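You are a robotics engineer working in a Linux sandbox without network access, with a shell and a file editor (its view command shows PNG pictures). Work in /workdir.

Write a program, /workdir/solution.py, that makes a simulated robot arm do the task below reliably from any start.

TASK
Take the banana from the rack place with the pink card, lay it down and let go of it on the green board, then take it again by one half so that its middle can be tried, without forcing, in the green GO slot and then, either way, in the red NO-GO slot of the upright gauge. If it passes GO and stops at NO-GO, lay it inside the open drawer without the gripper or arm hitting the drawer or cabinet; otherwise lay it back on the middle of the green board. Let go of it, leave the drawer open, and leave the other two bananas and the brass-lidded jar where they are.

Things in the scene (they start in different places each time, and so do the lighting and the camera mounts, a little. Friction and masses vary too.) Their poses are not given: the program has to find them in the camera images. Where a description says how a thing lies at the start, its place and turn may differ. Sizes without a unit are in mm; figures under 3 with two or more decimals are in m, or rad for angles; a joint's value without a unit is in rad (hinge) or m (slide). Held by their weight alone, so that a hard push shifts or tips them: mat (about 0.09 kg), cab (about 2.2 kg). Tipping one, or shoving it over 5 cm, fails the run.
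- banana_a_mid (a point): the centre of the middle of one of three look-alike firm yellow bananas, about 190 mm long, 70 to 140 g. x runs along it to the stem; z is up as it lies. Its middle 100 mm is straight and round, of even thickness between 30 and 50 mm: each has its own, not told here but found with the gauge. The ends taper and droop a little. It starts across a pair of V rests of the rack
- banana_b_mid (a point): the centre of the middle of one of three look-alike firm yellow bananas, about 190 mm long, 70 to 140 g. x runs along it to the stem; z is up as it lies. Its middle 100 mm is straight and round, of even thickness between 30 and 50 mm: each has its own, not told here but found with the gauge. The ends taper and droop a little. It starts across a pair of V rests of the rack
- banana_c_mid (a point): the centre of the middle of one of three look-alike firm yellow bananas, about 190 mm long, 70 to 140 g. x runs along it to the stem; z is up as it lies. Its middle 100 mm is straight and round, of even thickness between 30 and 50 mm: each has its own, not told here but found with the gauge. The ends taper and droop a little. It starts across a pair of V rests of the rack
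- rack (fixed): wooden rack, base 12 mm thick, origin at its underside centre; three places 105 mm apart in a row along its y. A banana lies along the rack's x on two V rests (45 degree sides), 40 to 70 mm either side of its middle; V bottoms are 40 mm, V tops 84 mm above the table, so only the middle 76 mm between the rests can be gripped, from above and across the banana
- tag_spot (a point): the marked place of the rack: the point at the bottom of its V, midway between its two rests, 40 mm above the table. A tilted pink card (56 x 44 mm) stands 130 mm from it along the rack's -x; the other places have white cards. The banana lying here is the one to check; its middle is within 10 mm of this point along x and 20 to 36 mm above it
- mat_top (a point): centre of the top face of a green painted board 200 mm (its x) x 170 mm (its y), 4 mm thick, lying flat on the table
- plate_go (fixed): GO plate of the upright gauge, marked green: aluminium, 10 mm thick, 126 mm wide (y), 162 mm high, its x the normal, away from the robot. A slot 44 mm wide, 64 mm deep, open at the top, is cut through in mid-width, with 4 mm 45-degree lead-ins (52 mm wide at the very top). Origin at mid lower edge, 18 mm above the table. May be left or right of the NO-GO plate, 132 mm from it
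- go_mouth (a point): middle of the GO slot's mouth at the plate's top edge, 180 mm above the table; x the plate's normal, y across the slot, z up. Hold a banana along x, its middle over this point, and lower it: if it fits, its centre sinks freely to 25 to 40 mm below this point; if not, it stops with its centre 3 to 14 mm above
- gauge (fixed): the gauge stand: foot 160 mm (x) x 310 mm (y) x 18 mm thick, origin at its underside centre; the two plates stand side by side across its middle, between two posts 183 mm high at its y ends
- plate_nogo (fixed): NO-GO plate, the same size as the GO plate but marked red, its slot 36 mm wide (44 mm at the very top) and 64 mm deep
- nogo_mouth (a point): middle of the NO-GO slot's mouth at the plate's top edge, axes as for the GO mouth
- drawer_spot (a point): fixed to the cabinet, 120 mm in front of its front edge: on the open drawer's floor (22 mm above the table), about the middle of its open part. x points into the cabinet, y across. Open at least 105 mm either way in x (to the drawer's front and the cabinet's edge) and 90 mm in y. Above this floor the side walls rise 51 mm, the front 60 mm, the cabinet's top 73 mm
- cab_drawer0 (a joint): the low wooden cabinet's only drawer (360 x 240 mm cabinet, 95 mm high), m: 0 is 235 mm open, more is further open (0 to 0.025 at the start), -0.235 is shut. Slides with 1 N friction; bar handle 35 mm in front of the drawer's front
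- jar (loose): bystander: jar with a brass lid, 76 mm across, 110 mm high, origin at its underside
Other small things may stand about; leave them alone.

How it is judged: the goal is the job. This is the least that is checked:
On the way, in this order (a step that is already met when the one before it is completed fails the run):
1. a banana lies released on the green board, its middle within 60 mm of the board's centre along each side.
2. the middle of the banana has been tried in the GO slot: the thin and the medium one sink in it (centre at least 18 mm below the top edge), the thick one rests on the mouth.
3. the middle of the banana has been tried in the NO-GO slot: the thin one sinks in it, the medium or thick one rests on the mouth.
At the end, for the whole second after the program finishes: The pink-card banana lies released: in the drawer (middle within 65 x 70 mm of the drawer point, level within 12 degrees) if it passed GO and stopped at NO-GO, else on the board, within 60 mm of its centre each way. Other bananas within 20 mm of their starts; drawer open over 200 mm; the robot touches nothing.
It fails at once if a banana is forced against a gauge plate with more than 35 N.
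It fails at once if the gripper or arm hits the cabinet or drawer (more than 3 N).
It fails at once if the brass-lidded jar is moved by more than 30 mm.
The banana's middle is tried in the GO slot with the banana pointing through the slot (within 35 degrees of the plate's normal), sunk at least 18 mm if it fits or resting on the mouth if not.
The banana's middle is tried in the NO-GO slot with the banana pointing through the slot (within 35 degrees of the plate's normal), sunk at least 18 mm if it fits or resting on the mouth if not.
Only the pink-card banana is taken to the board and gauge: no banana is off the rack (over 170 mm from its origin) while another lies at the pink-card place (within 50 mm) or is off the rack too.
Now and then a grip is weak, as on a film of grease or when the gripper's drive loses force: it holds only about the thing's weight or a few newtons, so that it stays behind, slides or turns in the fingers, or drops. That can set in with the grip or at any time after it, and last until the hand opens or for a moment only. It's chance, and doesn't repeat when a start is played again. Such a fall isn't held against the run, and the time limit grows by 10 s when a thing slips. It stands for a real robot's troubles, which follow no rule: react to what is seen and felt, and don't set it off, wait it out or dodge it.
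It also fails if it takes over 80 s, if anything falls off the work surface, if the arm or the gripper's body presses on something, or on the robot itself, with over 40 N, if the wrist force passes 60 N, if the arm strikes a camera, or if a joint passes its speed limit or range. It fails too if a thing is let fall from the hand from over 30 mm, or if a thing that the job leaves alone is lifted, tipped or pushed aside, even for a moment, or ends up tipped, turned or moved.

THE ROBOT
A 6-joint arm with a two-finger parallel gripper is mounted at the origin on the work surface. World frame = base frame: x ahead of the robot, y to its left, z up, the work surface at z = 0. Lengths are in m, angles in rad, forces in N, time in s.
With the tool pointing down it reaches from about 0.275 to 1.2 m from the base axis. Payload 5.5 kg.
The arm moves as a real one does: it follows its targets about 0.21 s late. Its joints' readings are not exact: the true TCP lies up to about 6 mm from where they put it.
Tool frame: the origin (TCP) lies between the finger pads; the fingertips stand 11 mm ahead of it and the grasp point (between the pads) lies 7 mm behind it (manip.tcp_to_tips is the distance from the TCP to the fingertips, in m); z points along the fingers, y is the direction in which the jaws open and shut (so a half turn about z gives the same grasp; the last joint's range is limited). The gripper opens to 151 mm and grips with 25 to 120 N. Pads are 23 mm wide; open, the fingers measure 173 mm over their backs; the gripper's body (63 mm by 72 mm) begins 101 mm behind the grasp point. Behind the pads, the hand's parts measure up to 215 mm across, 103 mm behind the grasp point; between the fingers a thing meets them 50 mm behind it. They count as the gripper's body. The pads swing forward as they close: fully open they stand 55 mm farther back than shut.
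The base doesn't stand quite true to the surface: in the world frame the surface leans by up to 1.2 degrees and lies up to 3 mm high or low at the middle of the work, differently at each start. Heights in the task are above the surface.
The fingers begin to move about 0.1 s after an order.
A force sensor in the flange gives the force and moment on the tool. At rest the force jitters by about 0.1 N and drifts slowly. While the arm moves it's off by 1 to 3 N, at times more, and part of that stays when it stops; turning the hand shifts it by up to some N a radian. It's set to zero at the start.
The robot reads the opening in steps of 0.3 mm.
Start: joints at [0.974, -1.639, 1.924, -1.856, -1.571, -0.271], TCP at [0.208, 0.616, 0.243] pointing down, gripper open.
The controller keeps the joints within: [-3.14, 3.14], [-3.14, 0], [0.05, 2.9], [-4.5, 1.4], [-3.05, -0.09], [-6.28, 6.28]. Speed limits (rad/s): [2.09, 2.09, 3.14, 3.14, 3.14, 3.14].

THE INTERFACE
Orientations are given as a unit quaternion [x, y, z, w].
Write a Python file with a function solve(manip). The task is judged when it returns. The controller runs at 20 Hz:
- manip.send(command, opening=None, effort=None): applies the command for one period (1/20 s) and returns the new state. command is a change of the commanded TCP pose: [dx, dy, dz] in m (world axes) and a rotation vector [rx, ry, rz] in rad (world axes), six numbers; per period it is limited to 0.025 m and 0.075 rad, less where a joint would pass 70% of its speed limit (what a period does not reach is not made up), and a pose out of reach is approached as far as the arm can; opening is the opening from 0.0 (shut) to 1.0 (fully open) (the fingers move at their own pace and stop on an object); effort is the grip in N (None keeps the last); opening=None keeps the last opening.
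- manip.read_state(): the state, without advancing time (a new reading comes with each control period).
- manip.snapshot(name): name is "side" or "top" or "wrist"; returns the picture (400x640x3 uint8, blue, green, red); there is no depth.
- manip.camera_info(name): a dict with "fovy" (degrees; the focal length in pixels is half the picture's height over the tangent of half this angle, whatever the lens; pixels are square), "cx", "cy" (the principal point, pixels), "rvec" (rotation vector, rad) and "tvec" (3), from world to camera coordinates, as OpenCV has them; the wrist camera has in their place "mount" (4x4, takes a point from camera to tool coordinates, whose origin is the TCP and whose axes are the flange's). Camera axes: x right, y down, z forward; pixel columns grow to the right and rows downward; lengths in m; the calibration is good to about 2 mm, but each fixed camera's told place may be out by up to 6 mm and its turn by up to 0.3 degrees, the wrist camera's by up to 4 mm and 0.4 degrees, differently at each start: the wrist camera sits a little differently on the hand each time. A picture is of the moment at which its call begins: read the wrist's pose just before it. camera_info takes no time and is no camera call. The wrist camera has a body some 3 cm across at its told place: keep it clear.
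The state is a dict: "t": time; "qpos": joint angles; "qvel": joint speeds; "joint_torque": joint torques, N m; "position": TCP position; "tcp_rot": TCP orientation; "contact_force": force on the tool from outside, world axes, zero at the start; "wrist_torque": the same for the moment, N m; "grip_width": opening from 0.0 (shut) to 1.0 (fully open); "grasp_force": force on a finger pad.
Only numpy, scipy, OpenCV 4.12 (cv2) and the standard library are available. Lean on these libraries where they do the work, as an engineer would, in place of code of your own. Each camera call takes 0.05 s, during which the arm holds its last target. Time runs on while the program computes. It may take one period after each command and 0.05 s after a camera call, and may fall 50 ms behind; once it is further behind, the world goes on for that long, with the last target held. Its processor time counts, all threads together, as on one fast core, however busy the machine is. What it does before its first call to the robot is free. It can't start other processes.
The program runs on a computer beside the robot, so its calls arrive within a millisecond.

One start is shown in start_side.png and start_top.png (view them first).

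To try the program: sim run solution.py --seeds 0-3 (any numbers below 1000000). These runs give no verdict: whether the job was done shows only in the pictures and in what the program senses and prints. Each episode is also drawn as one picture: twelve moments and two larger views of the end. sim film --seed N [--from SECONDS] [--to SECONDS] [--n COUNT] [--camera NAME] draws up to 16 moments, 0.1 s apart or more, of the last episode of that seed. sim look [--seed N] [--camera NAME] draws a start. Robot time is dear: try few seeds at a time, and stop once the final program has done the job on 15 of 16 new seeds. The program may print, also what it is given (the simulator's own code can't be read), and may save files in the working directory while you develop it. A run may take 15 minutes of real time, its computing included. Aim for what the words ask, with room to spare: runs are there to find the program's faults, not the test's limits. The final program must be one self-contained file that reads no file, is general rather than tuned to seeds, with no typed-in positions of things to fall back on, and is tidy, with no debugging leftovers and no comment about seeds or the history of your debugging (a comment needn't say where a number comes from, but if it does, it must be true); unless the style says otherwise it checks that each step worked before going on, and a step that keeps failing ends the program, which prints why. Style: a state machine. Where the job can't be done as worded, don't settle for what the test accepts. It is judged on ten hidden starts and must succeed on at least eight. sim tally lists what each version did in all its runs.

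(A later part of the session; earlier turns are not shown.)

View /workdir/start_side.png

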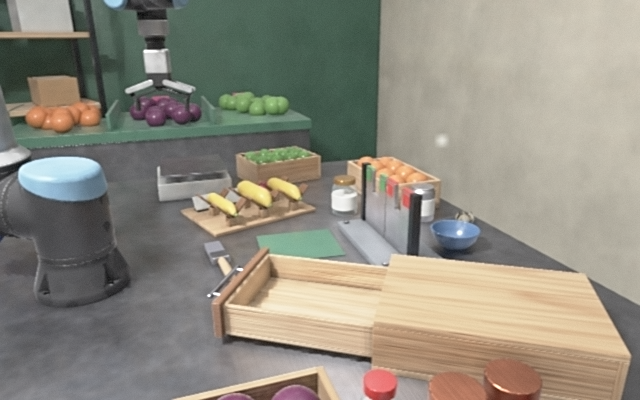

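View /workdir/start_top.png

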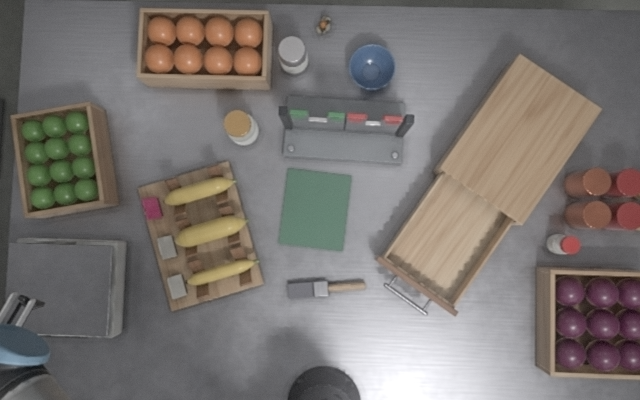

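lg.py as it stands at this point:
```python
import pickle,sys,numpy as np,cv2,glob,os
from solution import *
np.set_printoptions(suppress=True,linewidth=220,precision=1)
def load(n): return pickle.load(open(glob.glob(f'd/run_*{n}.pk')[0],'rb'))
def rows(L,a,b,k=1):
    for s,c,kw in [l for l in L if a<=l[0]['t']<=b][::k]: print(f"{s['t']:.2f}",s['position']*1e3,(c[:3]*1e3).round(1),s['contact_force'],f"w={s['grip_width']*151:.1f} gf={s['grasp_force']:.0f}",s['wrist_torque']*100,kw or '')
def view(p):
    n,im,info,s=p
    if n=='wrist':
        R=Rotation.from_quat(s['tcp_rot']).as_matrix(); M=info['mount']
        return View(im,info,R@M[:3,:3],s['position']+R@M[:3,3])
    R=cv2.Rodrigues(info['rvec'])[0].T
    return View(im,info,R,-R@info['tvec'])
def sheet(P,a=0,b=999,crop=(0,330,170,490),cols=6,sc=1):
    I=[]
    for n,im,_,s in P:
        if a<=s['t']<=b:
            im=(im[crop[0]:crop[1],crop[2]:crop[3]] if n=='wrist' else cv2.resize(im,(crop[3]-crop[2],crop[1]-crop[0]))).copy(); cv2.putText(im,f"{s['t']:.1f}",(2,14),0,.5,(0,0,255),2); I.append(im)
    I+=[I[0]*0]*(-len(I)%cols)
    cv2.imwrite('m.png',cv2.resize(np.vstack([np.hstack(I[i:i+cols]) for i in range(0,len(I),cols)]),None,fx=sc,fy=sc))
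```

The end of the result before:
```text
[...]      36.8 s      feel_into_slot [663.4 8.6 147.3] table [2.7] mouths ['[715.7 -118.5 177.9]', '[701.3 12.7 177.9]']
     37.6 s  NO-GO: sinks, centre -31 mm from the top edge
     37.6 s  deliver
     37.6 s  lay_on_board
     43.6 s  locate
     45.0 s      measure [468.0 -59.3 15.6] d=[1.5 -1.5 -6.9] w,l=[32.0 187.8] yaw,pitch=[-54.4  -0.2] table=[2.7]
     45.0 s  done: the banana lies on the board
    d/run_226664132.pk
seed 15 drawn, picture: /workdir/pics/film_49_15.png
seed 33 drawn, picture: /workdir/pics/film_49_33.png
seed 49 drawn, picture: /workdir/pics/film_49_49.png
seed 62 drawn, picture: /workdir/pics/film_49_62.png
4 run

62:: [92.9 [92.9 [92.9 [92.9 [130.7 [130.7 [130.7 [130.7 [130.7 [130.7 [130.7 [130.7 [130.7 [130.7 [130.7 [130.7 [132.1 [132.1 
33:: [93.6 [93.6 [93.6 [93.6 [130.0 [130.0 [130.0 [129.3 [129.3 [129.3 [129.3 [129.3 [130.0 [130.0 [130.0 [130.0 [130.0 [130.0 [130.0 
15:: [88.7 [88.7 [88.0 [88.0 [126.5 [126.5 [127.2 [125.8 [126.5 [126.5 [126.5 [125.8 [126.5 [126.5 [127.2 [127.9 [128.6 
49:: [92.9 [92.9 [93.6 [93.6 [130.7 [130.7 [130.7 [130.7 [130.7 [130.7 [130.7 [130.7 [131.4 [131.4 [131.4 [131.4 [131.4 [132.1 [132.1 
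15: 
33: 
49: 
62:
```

```bash
cd /workdir; python3 -c "
from lg import *
L,P=load('659786'); rows(L,33.5,36.4); 
I=[p[1] for p in P if p[3]['t']>26]; print([round(p[3]['t'],1) for p in P if p[3]['t']>26]); I=[I[1],I[3],I[-7],I[-5],I[-2],I[-1]]
cv2.imwrite('m.png',np.vstack([np.hstack(I[i:i+3]) for i in (0,3)]))"
```

View /workdir/m.png

```text
33.52 [669.8 -69.2 224.5] [0. 0. 0.] [ 0.9 -2.5  0.4] w=36.0 gf=76 [-14.9   1.8  -5.1] 
33.57 [669.7 -71.4 224.5] [0. 0. 0.] [ 1.3 -2.8 -0.2] w=36.0 gf=76 [-8.5  2.9 -7.2] 
33.62 [669.7 -72.8 224.6] [0. 0. 0.] [ 0.3 -3.1 -0. ] w=36.0 gf=76 [-3.   2.2 -7.1] 
33.77 [669.6 -74.7 224.5] [ 0.  -0.  -2.9] [ 0.4 -1.9 -0.4] w=36.0 gf=76 [ 0.6  3.6 -5.9] 
33.82 [669.7 -75.  224.3] [ 0.  -0.  -2.9] [ 0.6 -2.1 -0.2] w=36.0 gf=76 [ 1.3  3.2 -7.4] 
33.87 [669.7 -75.1 223.3] [ 0.  -0.  -2.9] [ 0.4 -2.  -0.2] w=36.0 gf=76 [ 1.5  2.4 -6.9] 
33.92 [669.7 -75.2 221.8] [ 0.  -0.  -2.9] [ 1.1 -2.1 -0.5] w=36.0 gf=76 [ 1.6  4.  -6.7] 
33.97 [669.7 -75.3 219.8] [ 0.  -0.  -2.9] [ 0.4 -1.7 -0.3] w=36.0 gf=76 [ 1.9  3.9 -6.4] 
34.02 [669.7 -75.4 217.4] [ 0.  -0.  -2.9] [ 0.5 -1.9 -0.3] w=36.0 gf=76 [ 2.5  2.5 -5.9] 
34.07 [669.7 -75.5 214.9] [ 0.  -0.  -2.9] [ 0.7 -2.7 -0. ] w=36.0 gf=76 [ 4.1  2.5 -7.6] 
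34.12 [669.7 -75.5 212.2] [ 0.  -0.  -2.9] [ 0.7 -2.4 -0.1] w=36.0 gf=76 [ 3.8  2.1 -8.1] 
34.17 [669.7 -75.6 209.5] [ 0.  -0.  -2.9] [ 0.4 -1.8 -0.2] w=36.0 gf=76 [ 1.2  2.3 -4.7] 
34.22 [669.7 -75.6 206.7] [ 0.  -0.  -2.9] [ 0.3 -2.2  0.2] w=36.0 gf=76 [ 3.5  0.8 -5.7] 
34.27 [669.7 -75.7 203.8] [ 0.  -0.  -2.9] [ 0.1 -2.2  0.1] w=36.0 gf=76 [ 4.5  0.9 -6.2] 
34.32 [669.7 -75.7 201. ] [ 0.  -0.  -2.9] [ 1.  -2.  -0.2] w=36.0 gf=76 [ 0.9  3.2 -5.8] 
34.37 [669.7 -75.8 198.1] [0. 0. 0.] [ 1.1 -2.1 -0.1] w=36.0 gf=76 [ 3.1  1.9 -6.5] 
34.42 [669.6 -75.8 195.5] [0. 0. 0.] [ 1.3 -2.1 -0.6] w=36.0 gf=76 [ 1.7  4.4 -6.9] 
34.47 [669.5 -75.8 193.5] [0. 0. 0.] [ 0.8 -2.  -0.6] w=36.0 gf=76 [ 1.9  4.6 -6.9] 
34.52 [669.5 -75.8 192.1] [0. 0. 0.] [ 0.7 -2.4 -0.6] w=36.0 gf=76 [ 3.3  2.2 -6.7] 
34.57 [669.5 -75.8 191.2] [0. 0. 0.] [ 0.5 -2.4  0.1] w=36.0 gf=76 [ 2.8  1.3 -7.1] 
34.62 [669.5 -75.8 190.6] [0. 0. 0.] [ 0.4 -2.1 -0.3] w=36.0 gf=76 [ 2.2  1.6 -6.3] 
34.67 [669.5 -75.8 190.3] [0. 0. 0.] [ 0.7 -2.  -0.1] w=36.0 gf=76 [ 2.6  2.3 -7. ] 
34.72 [669.6 -75.8 190. ] [ 0.   0.  -0.5] [ 0.7 -2.  -0.2] w=36.0 gf=76 [ 2.4  2.8 -6.2] 
34.77 [669.6 -75.8 189.9] [ 0.   0.  -0.5] [ 1.  -2.2 -0.3] w=36.0 gf=76 [ 2.   2.6 -6.6] 
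34.82 [669.6 -75.9 189.6] [ 0.   0.  -0.5] [ 1.1 -2.  -0.1] w=36.0 gf=76 [ 2.4  4.  -6.9] 
34.87 [669.6 -75.9 189.4] [ 0.   0.  -0.5] [ 1.4 -1.9 -0.3] w=36.0 gf=76 [ 2.5  4.5 -6.8] 
34.92 [669.6 -75.8 188.9] [ 0.   0.  -0.5] [ 1.1 -2.1 -0.5] w=36.0 gf=76 [ 1.7  3.9 -7.5] 
34.97 [669.6 -75.8 188.6] [ 0.   0.  -0.5] [ 0.8 -2.  -0. ] w=36.0 gf=76 [ 2.5  2.7 -5.6] 
35.02 [669.6 -75.9 188.2] [ 0.   0.  -0.5] [ 0.7 -2.1 -0.2] w=36.0 gf=76 [-0.9  2.4 -7. ] 
35.07 [669.6 -75.9 187.8] [ 0.   0.  -0.5] [ 0.8 -2.4  0.2] w=36.0 gf=76 [-17.3   1.2  -7.7] 
35.12 [669.7 -75.9 187.4] [ 0.   0.  -0.5] [ 0.4 -2.2  1.8] w=36.0 gf=76 [-15.2   9.2  -7.5] 
35.17 [669.7 -76.  187. ] [-0.  -0.   1.7] [-0.4 -2.1  2.9] w=36.0 gf=76 [-5.5 23.2 -6.4] 
35.22 [669.8 -76.  187. ] [ 0.  0. -0.] [-0.5 -2.1  3.1] w=36.0 gf=76 [-1.6 24.9 -6.2] 
35.27 [669.8 -76.  187.1] [ 0.  0. -0.] [-0.2 -2.   2.3] w=36.0 gf=76 [-1.1  6.2 -5.7] 
35.32 [669.8 -76.  187.1] [ 0.   0.  -0.1] [ 0.6 -2.5  1.3] w=36.0 gf=76 [ -4.4 -12.8  -6.4] 
35.37 [669.7 -75.9 187.2] [ 0.   0.  -0.1] [ 0.9 -2.   1. ] w=36.0 gf=76 [ -5.1 -26.   -6.9] 
35.42 [669.8 -76.  187.2] [ 0.   0.  -0.1] [ 1.1 -2.1  0.9] w=36.0 gf=76 [ -6.1 -30.4  -7.3] 
35.47 [669.7 -76.  187.2] [ 0.   0.  -0.1] [ 1.3 -2.   1. ] w=36.0 gf=76 [ -6.1 -28.8  -6.5] 
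35.52 [669.8 -76.  187.2] [ 0.   0.  -0.1] [ 1.  -2.   1.2] w=36.0 gf=76 [ -3.1 -22.6  -5.5] 
35.57 [669.7 -76.  187.1] [ 0.   0.  -0.1] [ 0.9 -1.9  1.9] w=36.0 gf=76 [  0.5 -12.1  -6.4] 
35.62 [669.8 -75.9 187.1] [ 0.   0.  -0.1] [ 0.5 -1.8  2.5] w=36.0 gf=76 [ 3.3  0.5 -6. ] 
35.67 [669.8 -76.  187. ] [ 0.   0.  -0.1] [ 0.1 -2.2  3.3] w=36.0 gf=76 [ 7.2 15.2 -4.9] 
35.72 [669.8 -76.  187. ] [ 0.  0. -0.] [-0.3 -1.9  3.8] w=36.0 gf=76 [ 9.9 27.3 -5. ] 
35.77 [669.8 -76.  186.9] [ 0.  0. -0.] [-0.4 -1.8  4.1] w=36.0 gf=76 [11.9 34.5 -5.1] 
35.82 [669.8 -76.  186.9] [0. 0. 0.] [-0.4 -1.7  4. ] w=36.0 gf=76 [13.9 34.8 -4.8] 
35.87 [669.8 -76.  186.9] [0. 0. 0.] [-0.6 -1.5  4.4] w=36.0 gf=76 [13.9 37.9 -3.9] 
35.92 [669.8 -76.  186.8] [0. 0. 0.] [-0.7 -1.6  4.4] w=36.0 gf=77 [15.  39.6 -4.6] 
35.97 [669.8 -76.  186.8] [0. 0. 0.] [-0.7 -1.6  4.6] w=36.0 gf=77 [14.8 40.5 -4. ] 
36.02 [669.8 -76.  186.8] [0. 0. 0.] [-0.6 -1.6  4.3] w=36.0 gf=77 [14.4 40.6 -4.3] 
36.07 [669.8 -76.  186.8] [0. 0. 0.] [-0.8 -1.5  4.5] w=36.0 gf=77 [14.5 38.9 -4.5] 
36.12 [669.8 -76.  186.9] [0. 0. 0.] [-0.5 -1.5  4.3] w=36.0 gf=77 [14.  36.8 -4.4] 
36.17 [669.8 -76.  186.9] [0. 0. 0.] [-0.7 -1.5  4.3] w=36.0 gf=77 [13.6 34.9 -4.3] 
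36.22 [669.8 -76.  186.9] [0. 0. 0.] [-0.5 -1.5  4. ] w=36.0 gf=77 [13.  30.7 -5.7] 
36.32 [669.8 -76.  186.9] [0.  0.  2.7] [-0.1 -1.6  3.6] w=36.0 gf=77 [ 8.4 12.7 -5.9] 
36.37 [669.7 -76.  187.2] [0.  0.  5.4] [ 1.7 -2.4  0.4] w=36.0 gf=77 [ -8.2 -48.7  -7. ] 
[27.2, 27.3, 28.0, 28.1, 30.7, 31.2, 31.9, 33.6, 33.7, 36.2, 38.2, 40.1, 42.5, 43.4]
```

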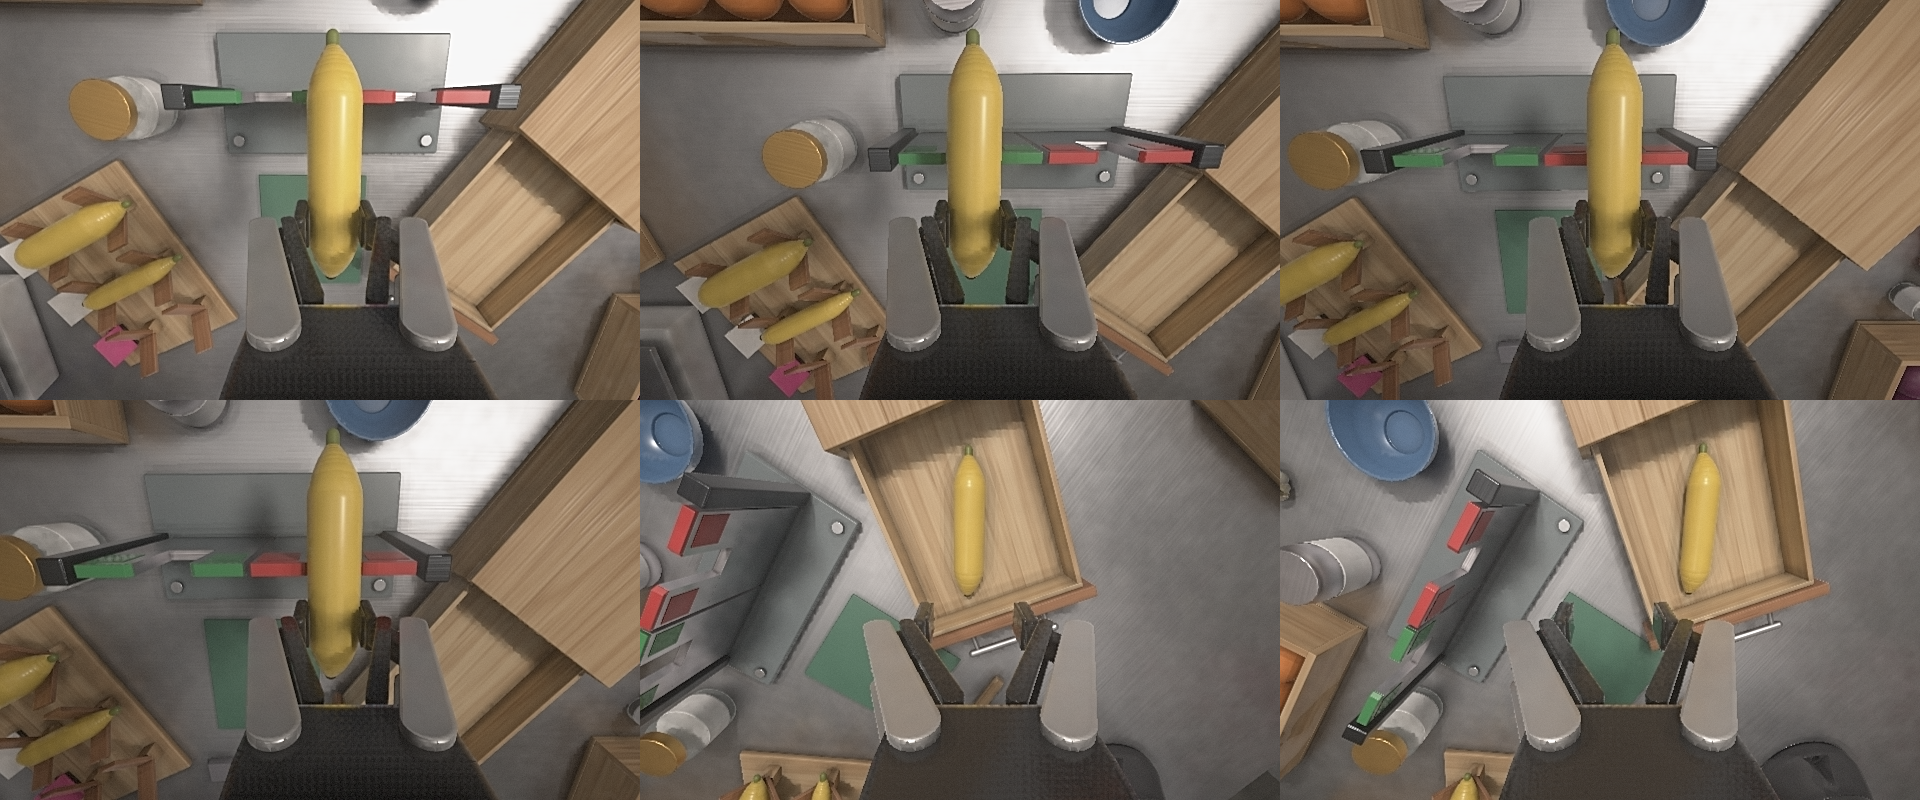

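```bash
cd /workdir; awk '/^seed 15/,/run_/' o.txt | grep held; python3 -c "
from lg import *
L,P=load('659786'); rows(L,21.9,25.3,1); rows(L,40,41.2,2)"
```

```text
      8.9 s      held_outline [88.7 4.4 40.4] w=36.9 gf=70
      9.5 s      held_outline [88.7 4.4 40.2] w=36.6 gf=72
     11.8 s      held_outline [88.0 -0.7 39.3] w=36.6 gf=72
     13.8 s      held_outline [88.0 0.3 40.5] w=36.6 gf=72
     24.5 s      held_outline [126.5 0.2 40.3] w=36.6 gf=70
     25.1 s      held_outline [126.5 0.3 40.2] w=36.6 gf=72
     27.2 s      held_outline [127.2 0.2 38.1] w=36.0 gf=76
     28.0 s      held_outline [125.8 0.3 38.3] w=36.0 gf=76
     28.1 s      held_outline [126.5 0.8 38.1] w=36.0 gf=76
     30.7 s      held_outline [126.5 1.0 38.0] w=36.0 gf=76
     31.2 s      held_outline [126.5 0.5 38.0] w=36.0 gf=76
     31.9 s      held_outline [125.8 0.6 38.1] w=36.0 gf=76
     33.6 s      held_outline [126.5 0.6 38.1] w=36.0 gf=76
     33.7 s      held_outline [126.5 0.6 38.1] w=36.0 gf=76
     36.2 s      held_outline [127.2 0.3 38.4] w=36.0 gf=77
     38.2 s      held_outline [127.9 1.3 38.6] w=36.0 gf=77
     40.1 s      held_outline [128.6 0.2 37.0] w=36.0 gf=77
21.92 [451.4  29.   16. ] [ 0.   0.  -0.5] [ 0.6 -1.5  0.5] w=62.3 gf=0 [ 1.1  0.3 -5.4] 
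21.97 [451.4  29.   15.5] [ 0.   0.  -0.5] [ 0.8 -1.7  0.6] w=62.3 gf=0 [ 1.8  0.2 -5.5] 
22.02 [451.4  29.   15.1] [ 0.   0.  -0.5] [ 0.9 -2.1  0.8] w=62.3 gf=0 [ 2.1 -0.9 -6.1] 
22.07 [451.4  29.   14.6] [ 0.   0.  -0.5] [ 0.8 -1.9  1. ] w=62.3 gf=0 [ 2.  -1.  -6.7] 
22.12 [451.4  29.   14. ] [ 0.   0.  -0.5] [ 0.7 -2.5  1. ] w=62.3 gf=0 [ 3.1 -0.7 -5.9] 
22.17 [451.4  29.   13.6] [ 0.   0.  -0.5] [ 0.8 -2.6  1. ] w=62.3 gf=0 [ 3.3 -0.5 -8. ] 
22.22 [451.4  29.   13.1] [ 0.   0.  -0.5] [ 0.5 -2.4  0.7] w=62.3 gf=0 [ 3.5 -0.4 -7.3] 
22.27 [451.4  29.   12.6] [ 0.   0.  -0.5] [ 1.  -2.7  1.2] w=62.3 gf=0 [ 4.3  0.3 -8.3] 
22.32 [451.4  29.   12.1] [ 0.   0.  -0.5] [ 1.2 -2.1  0.9] w=62.3 gf=0 [ 2.6  0.9 -7.5] 
22.37 [451.4  29.   11.6] [ 0.   0.  -0.5] [ 1.2 -2.3  1.2] w=62.3 gf=0 [ 3.9  1.7 -7.5] 
22.42 [451.4  29.   11.1] [ 0.   0.  -0.5] [ 1.4 -2.5  0.8] w=62.3 gf=0 [ 2.7  0.5 -7.3] 
22.47 [451.4  29.   10.6] [ 0.   0.  -0.5] [ 1.1 -1.8  1.2] w=62.3 gf=0 [ 1.8 -0.1 -6.4] 
22.52 [451.4  29.   10.1] [ 0.   0.  -0.5] [ 1.4 -1.9  1.6] w=62.3 gf=0 [ 3.8 -0.8 -6.6] 
22.57 [451.4  29.    9.6] [ 0.   0.  -0.5] [ 1.3 -2.2  1.2] w=62.3 gf=0 [ 2.7  0.5 -6.4] 
22.62 [451.4  29.    9.1] [ 0.   0.  -0.5] [ 1.  -2.1  1.1] w=62.3 gf=0 [ 2.6 -0.7 -5.1] 
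22.67 [451.4  29.    8.6] [ 0.   0.  -0.5] [ 0.6 -2.2  0.9] w=62.3 gf=0 [ 2.2 -0.8 -5.9] 
22.72 [451.4  29.    8.1] [ 0.   0.  -0.5] [-1.1 -1.8  7. ] w=62.3 gf=4 [42.4 55.5  0.3] 
22.77 [451.8  28.9   7.9] [-0.   0.   1.9] [-3.1 -0.7 17.8] w=62.3 gf=9 [110.3 130.8   7.1] 
22.82 [452.1  28.9   8. ] [0. 0. 3.] [-1.7 -0.9 14.1] w=62.3 gf=7 [90.7 98.9  4.9] 
22.87 [451.9  28.9   8.2] [0. 0. 0.] [ 0.5 -2.1  0.6] w=62.3 gf=0 [ 0.4 -2.3 -5.5] 
22.92 [451.5  29.    8.7] [0. 0. 0.] [ 0.9 -2.1  0.9] w=62.3 gf=0 [ 3.7  2.5 -6.9] 
22.97 [451.4  29.    9.4] [0. 0. 0.] [ 1.2 -1.8  1. ] w=62.3 gf=0 [ 2.5  0.9 -5.8] 
23.02 [451.4  29.    9.9] [0.  0.  2.7] [ 1.2 -1.5  0.8] w=62.3 gf=0 [ 1.7  0.2 -6.2] 
23.07 [451.3  29.1  10.6] [0.  0.  2.7] [ 1.  -1.4 -0. ] w=62.3 gf=0 [ 2.   0.9 -6. ] 
23.12 [451.3  29.   11.8] [0.  0.  2.7] [ 0.6 -2.   0.5] w=62.3 gf=0 [ 2.9  0.8 -6.1] 
23.17 [451.3  29.1  13.4] [0. 0. 0.] [ 1. -2.  0.] w=62.3 gf=0 [ 2.1  2.3 -6.5] 
23.22 [451.4  29.   15.1] [0. 0. 0.] [ 0.8 -1.5  0.6] w=62.3 gf=0 [ 1.6  0.5 -6.3] 
23.27 [451.4  29.   16.4] [0. 0. 0.] [ 0.8 -2.2  0.5] w=62.3 gf=0 [ 2.3  0.3 -6.3] 
23.32 [451.5  29.   17.4] [0. 0. 0.] [ 0.6 -1.7  0.4] w=62.3 gf=0 [ 0.7  0.3 -5.1] 
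23.37 [451.4  29.   18. ] [0. 0. 0.] [ 0.6 -1.7 -0.1] w=62.3 gf=0 [ 0.5  1.9 -5.8] 
23.42 [451.4  29.   18.4] [0. 0. 0.] [ 0.3 -1.7 -0.1] w=62.3 gf=0 [ 0.1  0.8 -5.1] 
23.47 [451.4  29.   18.7] [0. 0. 0.] [ 0.7 -1.9  0. ] w=62.3 gf=0 [ 1.2  1.5 -6.6] 
23.52 [451.4  29.   18.9] [0. 0. 0.] [ 0.6 -1.8 -0.1] w=62.3 gf=0 [ 1.1  0.7 -6. ] {'opening': 0.30049048006826307, 'effort': 25.0}
23.57 [451.4  29.   19. ] [0. 0. 0.] [ 0.8 -2.  -0.1] w=62.3 gf=0 [ 1.4  2.1 -6.6] 
23.62 [451.4  29.   19.1] [0. 0. 0.] [ 0.8 -2.3  0. ] w=55.9 gf=0 [ 1.3  1.3 -6.8] 
23.67 [451.4  29.   19.1] [0. 0. 0.] [ 0.6 -2.1 -0.4] w=48.1 gf=0 [ 1.1  0.8 -6.9] {'opening': 0.2958547184788591}
23.72 [451.4  29.   19.2] [0. 0. 0.] [ 0.9 -1.9 -0.1] w=45.4 gf=0 [ 0.7  2.5 -6.7] {'opening': 0.2912189568894551}
23.77 [451.3  29.   19.2] [0. 0. 0.] [ 0.7 -2.2 -0.2] w=44.8 gf=0 [ 1.8  2.9 -6.8] {'opening': 0.2865831953000511}
23.82 [451.4  29.   19.2] [0. 0. 0.] [ 0.9 -2.  -0.3] w=43.8 gf=0 [ 1.1  3.1 -6.6] {'opening': 0.2819474337106472}
23.87 [451.4  29.   19.2] [0. 0. 0.] [ 0.8 -2.  -0.5] w=43.2 gf=0 [ 0.2  2.8 -6.8] {'opening': 0.2773116721212432}
23.92 [451.3  29.   19.2] [0. 0. 0.] [ 0.8 -2.1 -0.3] w=42.6 gf=0 [ 1.3  2.1 -6.1] {'opening': 0.2726759105318392}
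23.97 [451.4  29.   19.2] [0. 0. 0.] [ 0.6 -2.  -0.1] w=42.0 gf=0 [ 1.2  2.  -7.1] {'opening': 0.2680401489424353}
24.02 [451.3  29.   19.2] [0. 0. 0.] [ 1.  -2.1 -0. ] w=41.1 gf=0 [ 2.8  1.8 -6.8] {'opening': 0.2634043873530313}
24.07 [451.3  29.   19.2] [0. 0. 0.] [ 0.9 -2.1 -0.3] w=40.5 gf=0 [ 1.2  3.4 -6.6] {'opening': 0.2587686257636273}
24.12 [451.3  29.   19.2] [0. 0. 0.] [ 0.3 -1.9  0.8] w=39.9 gf=3 [ 8.2 24.8 -6.4] {'opening': 0.25413286417422337}
24.17 [451.5  29.   19.3] [0. 0. 0.] [ 0.2 -1.5  2.3] w=39.3 gf=11 [11.  31.  -5.4] {'opening': 0.24949710258481939}
24.22 [451.5  29.   19.4] [0. 0. 0.] [-0.3 -1.7  3.7] w=39.0 gf=20 [14.4 41.8 -5.8] {'opening': 0.0, 'effort': 70.0}
24.27 [451.6  28.9  19.5] [0. 0. 0.] [-0.7 -1.4  5.2] w=38.4 gf=29 [17.6 54.  -5.3] 
24.32 [452.1  28.8  19.8] [0. 0. 0.] [-1.3 -1.  10.6] w=36.6 gf=70 [31.9 80.6 -4.2] 
24.37 [452.   28.8  19.8] [0. 0. 0.] [-1.7 -1.1 11.4] w=36.6 gf=70 [23.7 76.3 -3.8] 
24.42 [452.1  28.8  19.8] [0. 0. 0.] [-1.5 -1.  11.3] w=36.6 gf=70 [24.6 75.3 -2.9] 
24.47 [452.   28.8  19.8] [0. 0. 0.] [-1.2 -1.1 11.5] w=36.6 gf=70 [24.8 75.1 -4.2] 
24.57 [452.1  28.8  19.8] [0.  0.  2.3] [-0.8 -0.9 10.1] w=36.6 gf=70 [18.8 50.  -3.4] 
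24.62 [451.9  28.8  20. ] [0.  0.  4.7] [ 1.6 -1.9 -0.5] w=36.6 gf=71 [ -7.3 -17.7  -5.5] 
24.67 [451.4  29.   20.7] [0.  0.  4.7] [ 0.8 -1.7 -2.1] w=36.6 gf=72 [ 2.5  9.5 -5.9] 
24.72 [451.1  29.1  22.5] [0.  0.  4.7] [ 1.5 -1.7 -1.9] w=36.6 gf=72 [ 1.2  7.9 -5.4] 
24.77 [451.1  29.1  25.3] [0.  0.  4.7] [ 0.9 -1.9 -1.8] w=36.6 gf=72 [ 1.6  4.5 -6.7] 
24.82 [451.2  29.1  28.7] [0.  0.  4.7] [ 1.2 -2.3 -2. ] w=36.6 gf=72 [ 1.7  4.3 -6.6] 
24.87 [451.2  29.1  32.5] [0.  0.  2.3] [ 1.7 -2.  -0.8] w=36.6 gf=72 [ 1.9  5.5 -6.6] 
24.92 [451.4  29.   36.5] [0. 0. 0.] [ 1.8 -2.5  0.1] w=36.6 gf=72 [ 2.9  5.5 -7.5] 
24.97 [451.5  29.   39.8] [0. 0. 0.] [ 0.9 -2.4 -0.1] w=36.6 gf=72 [ 3.1  3.1 -7.5] 
25.02 [451.5  29.   42.3] [0. 0. 0.] [ 1.7 -1.8 -0.1] w=36.6 gf=72 [ 1.4  4.2 -6.7] 
25.07 [451.5  29.   44. ] [0. 0. 0.] [ 0.7 -1.7  0. ] w=36.6 gf=72 [ 1.   4.6 -6.1] 
25.17 [451.4  29.1  45.9] [0. 0. 3.] [ 1.2 -1.7 -0.8] w=36.6 gf=72 [ 1.6  4.4 -7.1] 
25.22 [451.3  29.1  46.7] [0.  0.  5.9] [ 1.6 -1.5 -1.5] w=36.6 gf=72 [ 0.4  6.2 -6.1] 
25.27 [451.1  29.1  48.3] [0.  0.  8.9] [ 1.2 -1.1 -2. ] w=36.6 gf=72 [ 0.8  5.8 -5.6] 
40.02 [ 482.4 -217.8   52.8] [0. 0. 0.] [ 0.3 -3.2 -0.5] w=36.0 gf=77 [ 6.3  1.  -9.7] 
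40.12 [ 482.4 -217.8   50.6] [0. 0. 0.] [ 0.1 -3.9 -0.1] w=36.0 gf=77 [  7.2  -0.9 -10.3] 
40.27 [ 482.4 -217.8   49.4] [0. 0. 0.] [ 0.  -4.  -0.4] w=36.0 gf=77 [  6.9   0.3 -10.3] 
40.37 [ 482.4 -217.8   49.1] [ 0.   0.  -0.5] [ 0.3 -4.4 -0.1] w=36.0 gf=77 [  7.3   1.  -10.4] 
40.47 [ 482.5 -217.9   48.6] [ 0.   0.  -0.5] [-0.4 -3.8  0.1] w=36.0 gf=76 [ 10.9   3.7 -12.6] 
40.57 [ 482.5 -217.9   47.8] [ 0.   0.  -0.5] [-0.4 -3.3  1.7] w=36.0 gf=76 [ 21.7  11.6 -11.4] 
40.67 [ 482.5 -217.9   47.3] [0. 0. 0.] [-0.3 -3.7  1.6] w=36.0 gf=76 [ -6.  -13.1 -10.1] {'opening': 0.4112583755153539, 'effort': None}
40.77 [ 482.5 -217.9   47.5] [0. 0. 0.] [-0.1 -3.7  0.9] w=42.3 gf=0 [  5.4   0.  -11.7] 
40.87 [ 482.5 -217.8   47.6] [0. 0. 0.] [ 0.1 -3.9  1.1] w=58.4 gf=0 [  3.1  -1.  -11.3] 
40.97 [ 482.5 -217.9   47.8] [0. 0. 0.] [ 0.1 -4.   0.8] w=62.0 gf=0 [  3.2  -1.3 -10.2] 
41.07 [ 482.5 -217.9   47.8] [0.  0.  2.5] [ 0.3 -4.   0.2] w=62.0 gf=0 [ 3.8 -0.7 -9.6] 
41.17 [ 482.3 -217.8   49.2] [0. 0. 5.] [-0.2 -3.7 -0.3] w=62.0 gf=0 [  3.3  -2.5 -10.4]
```

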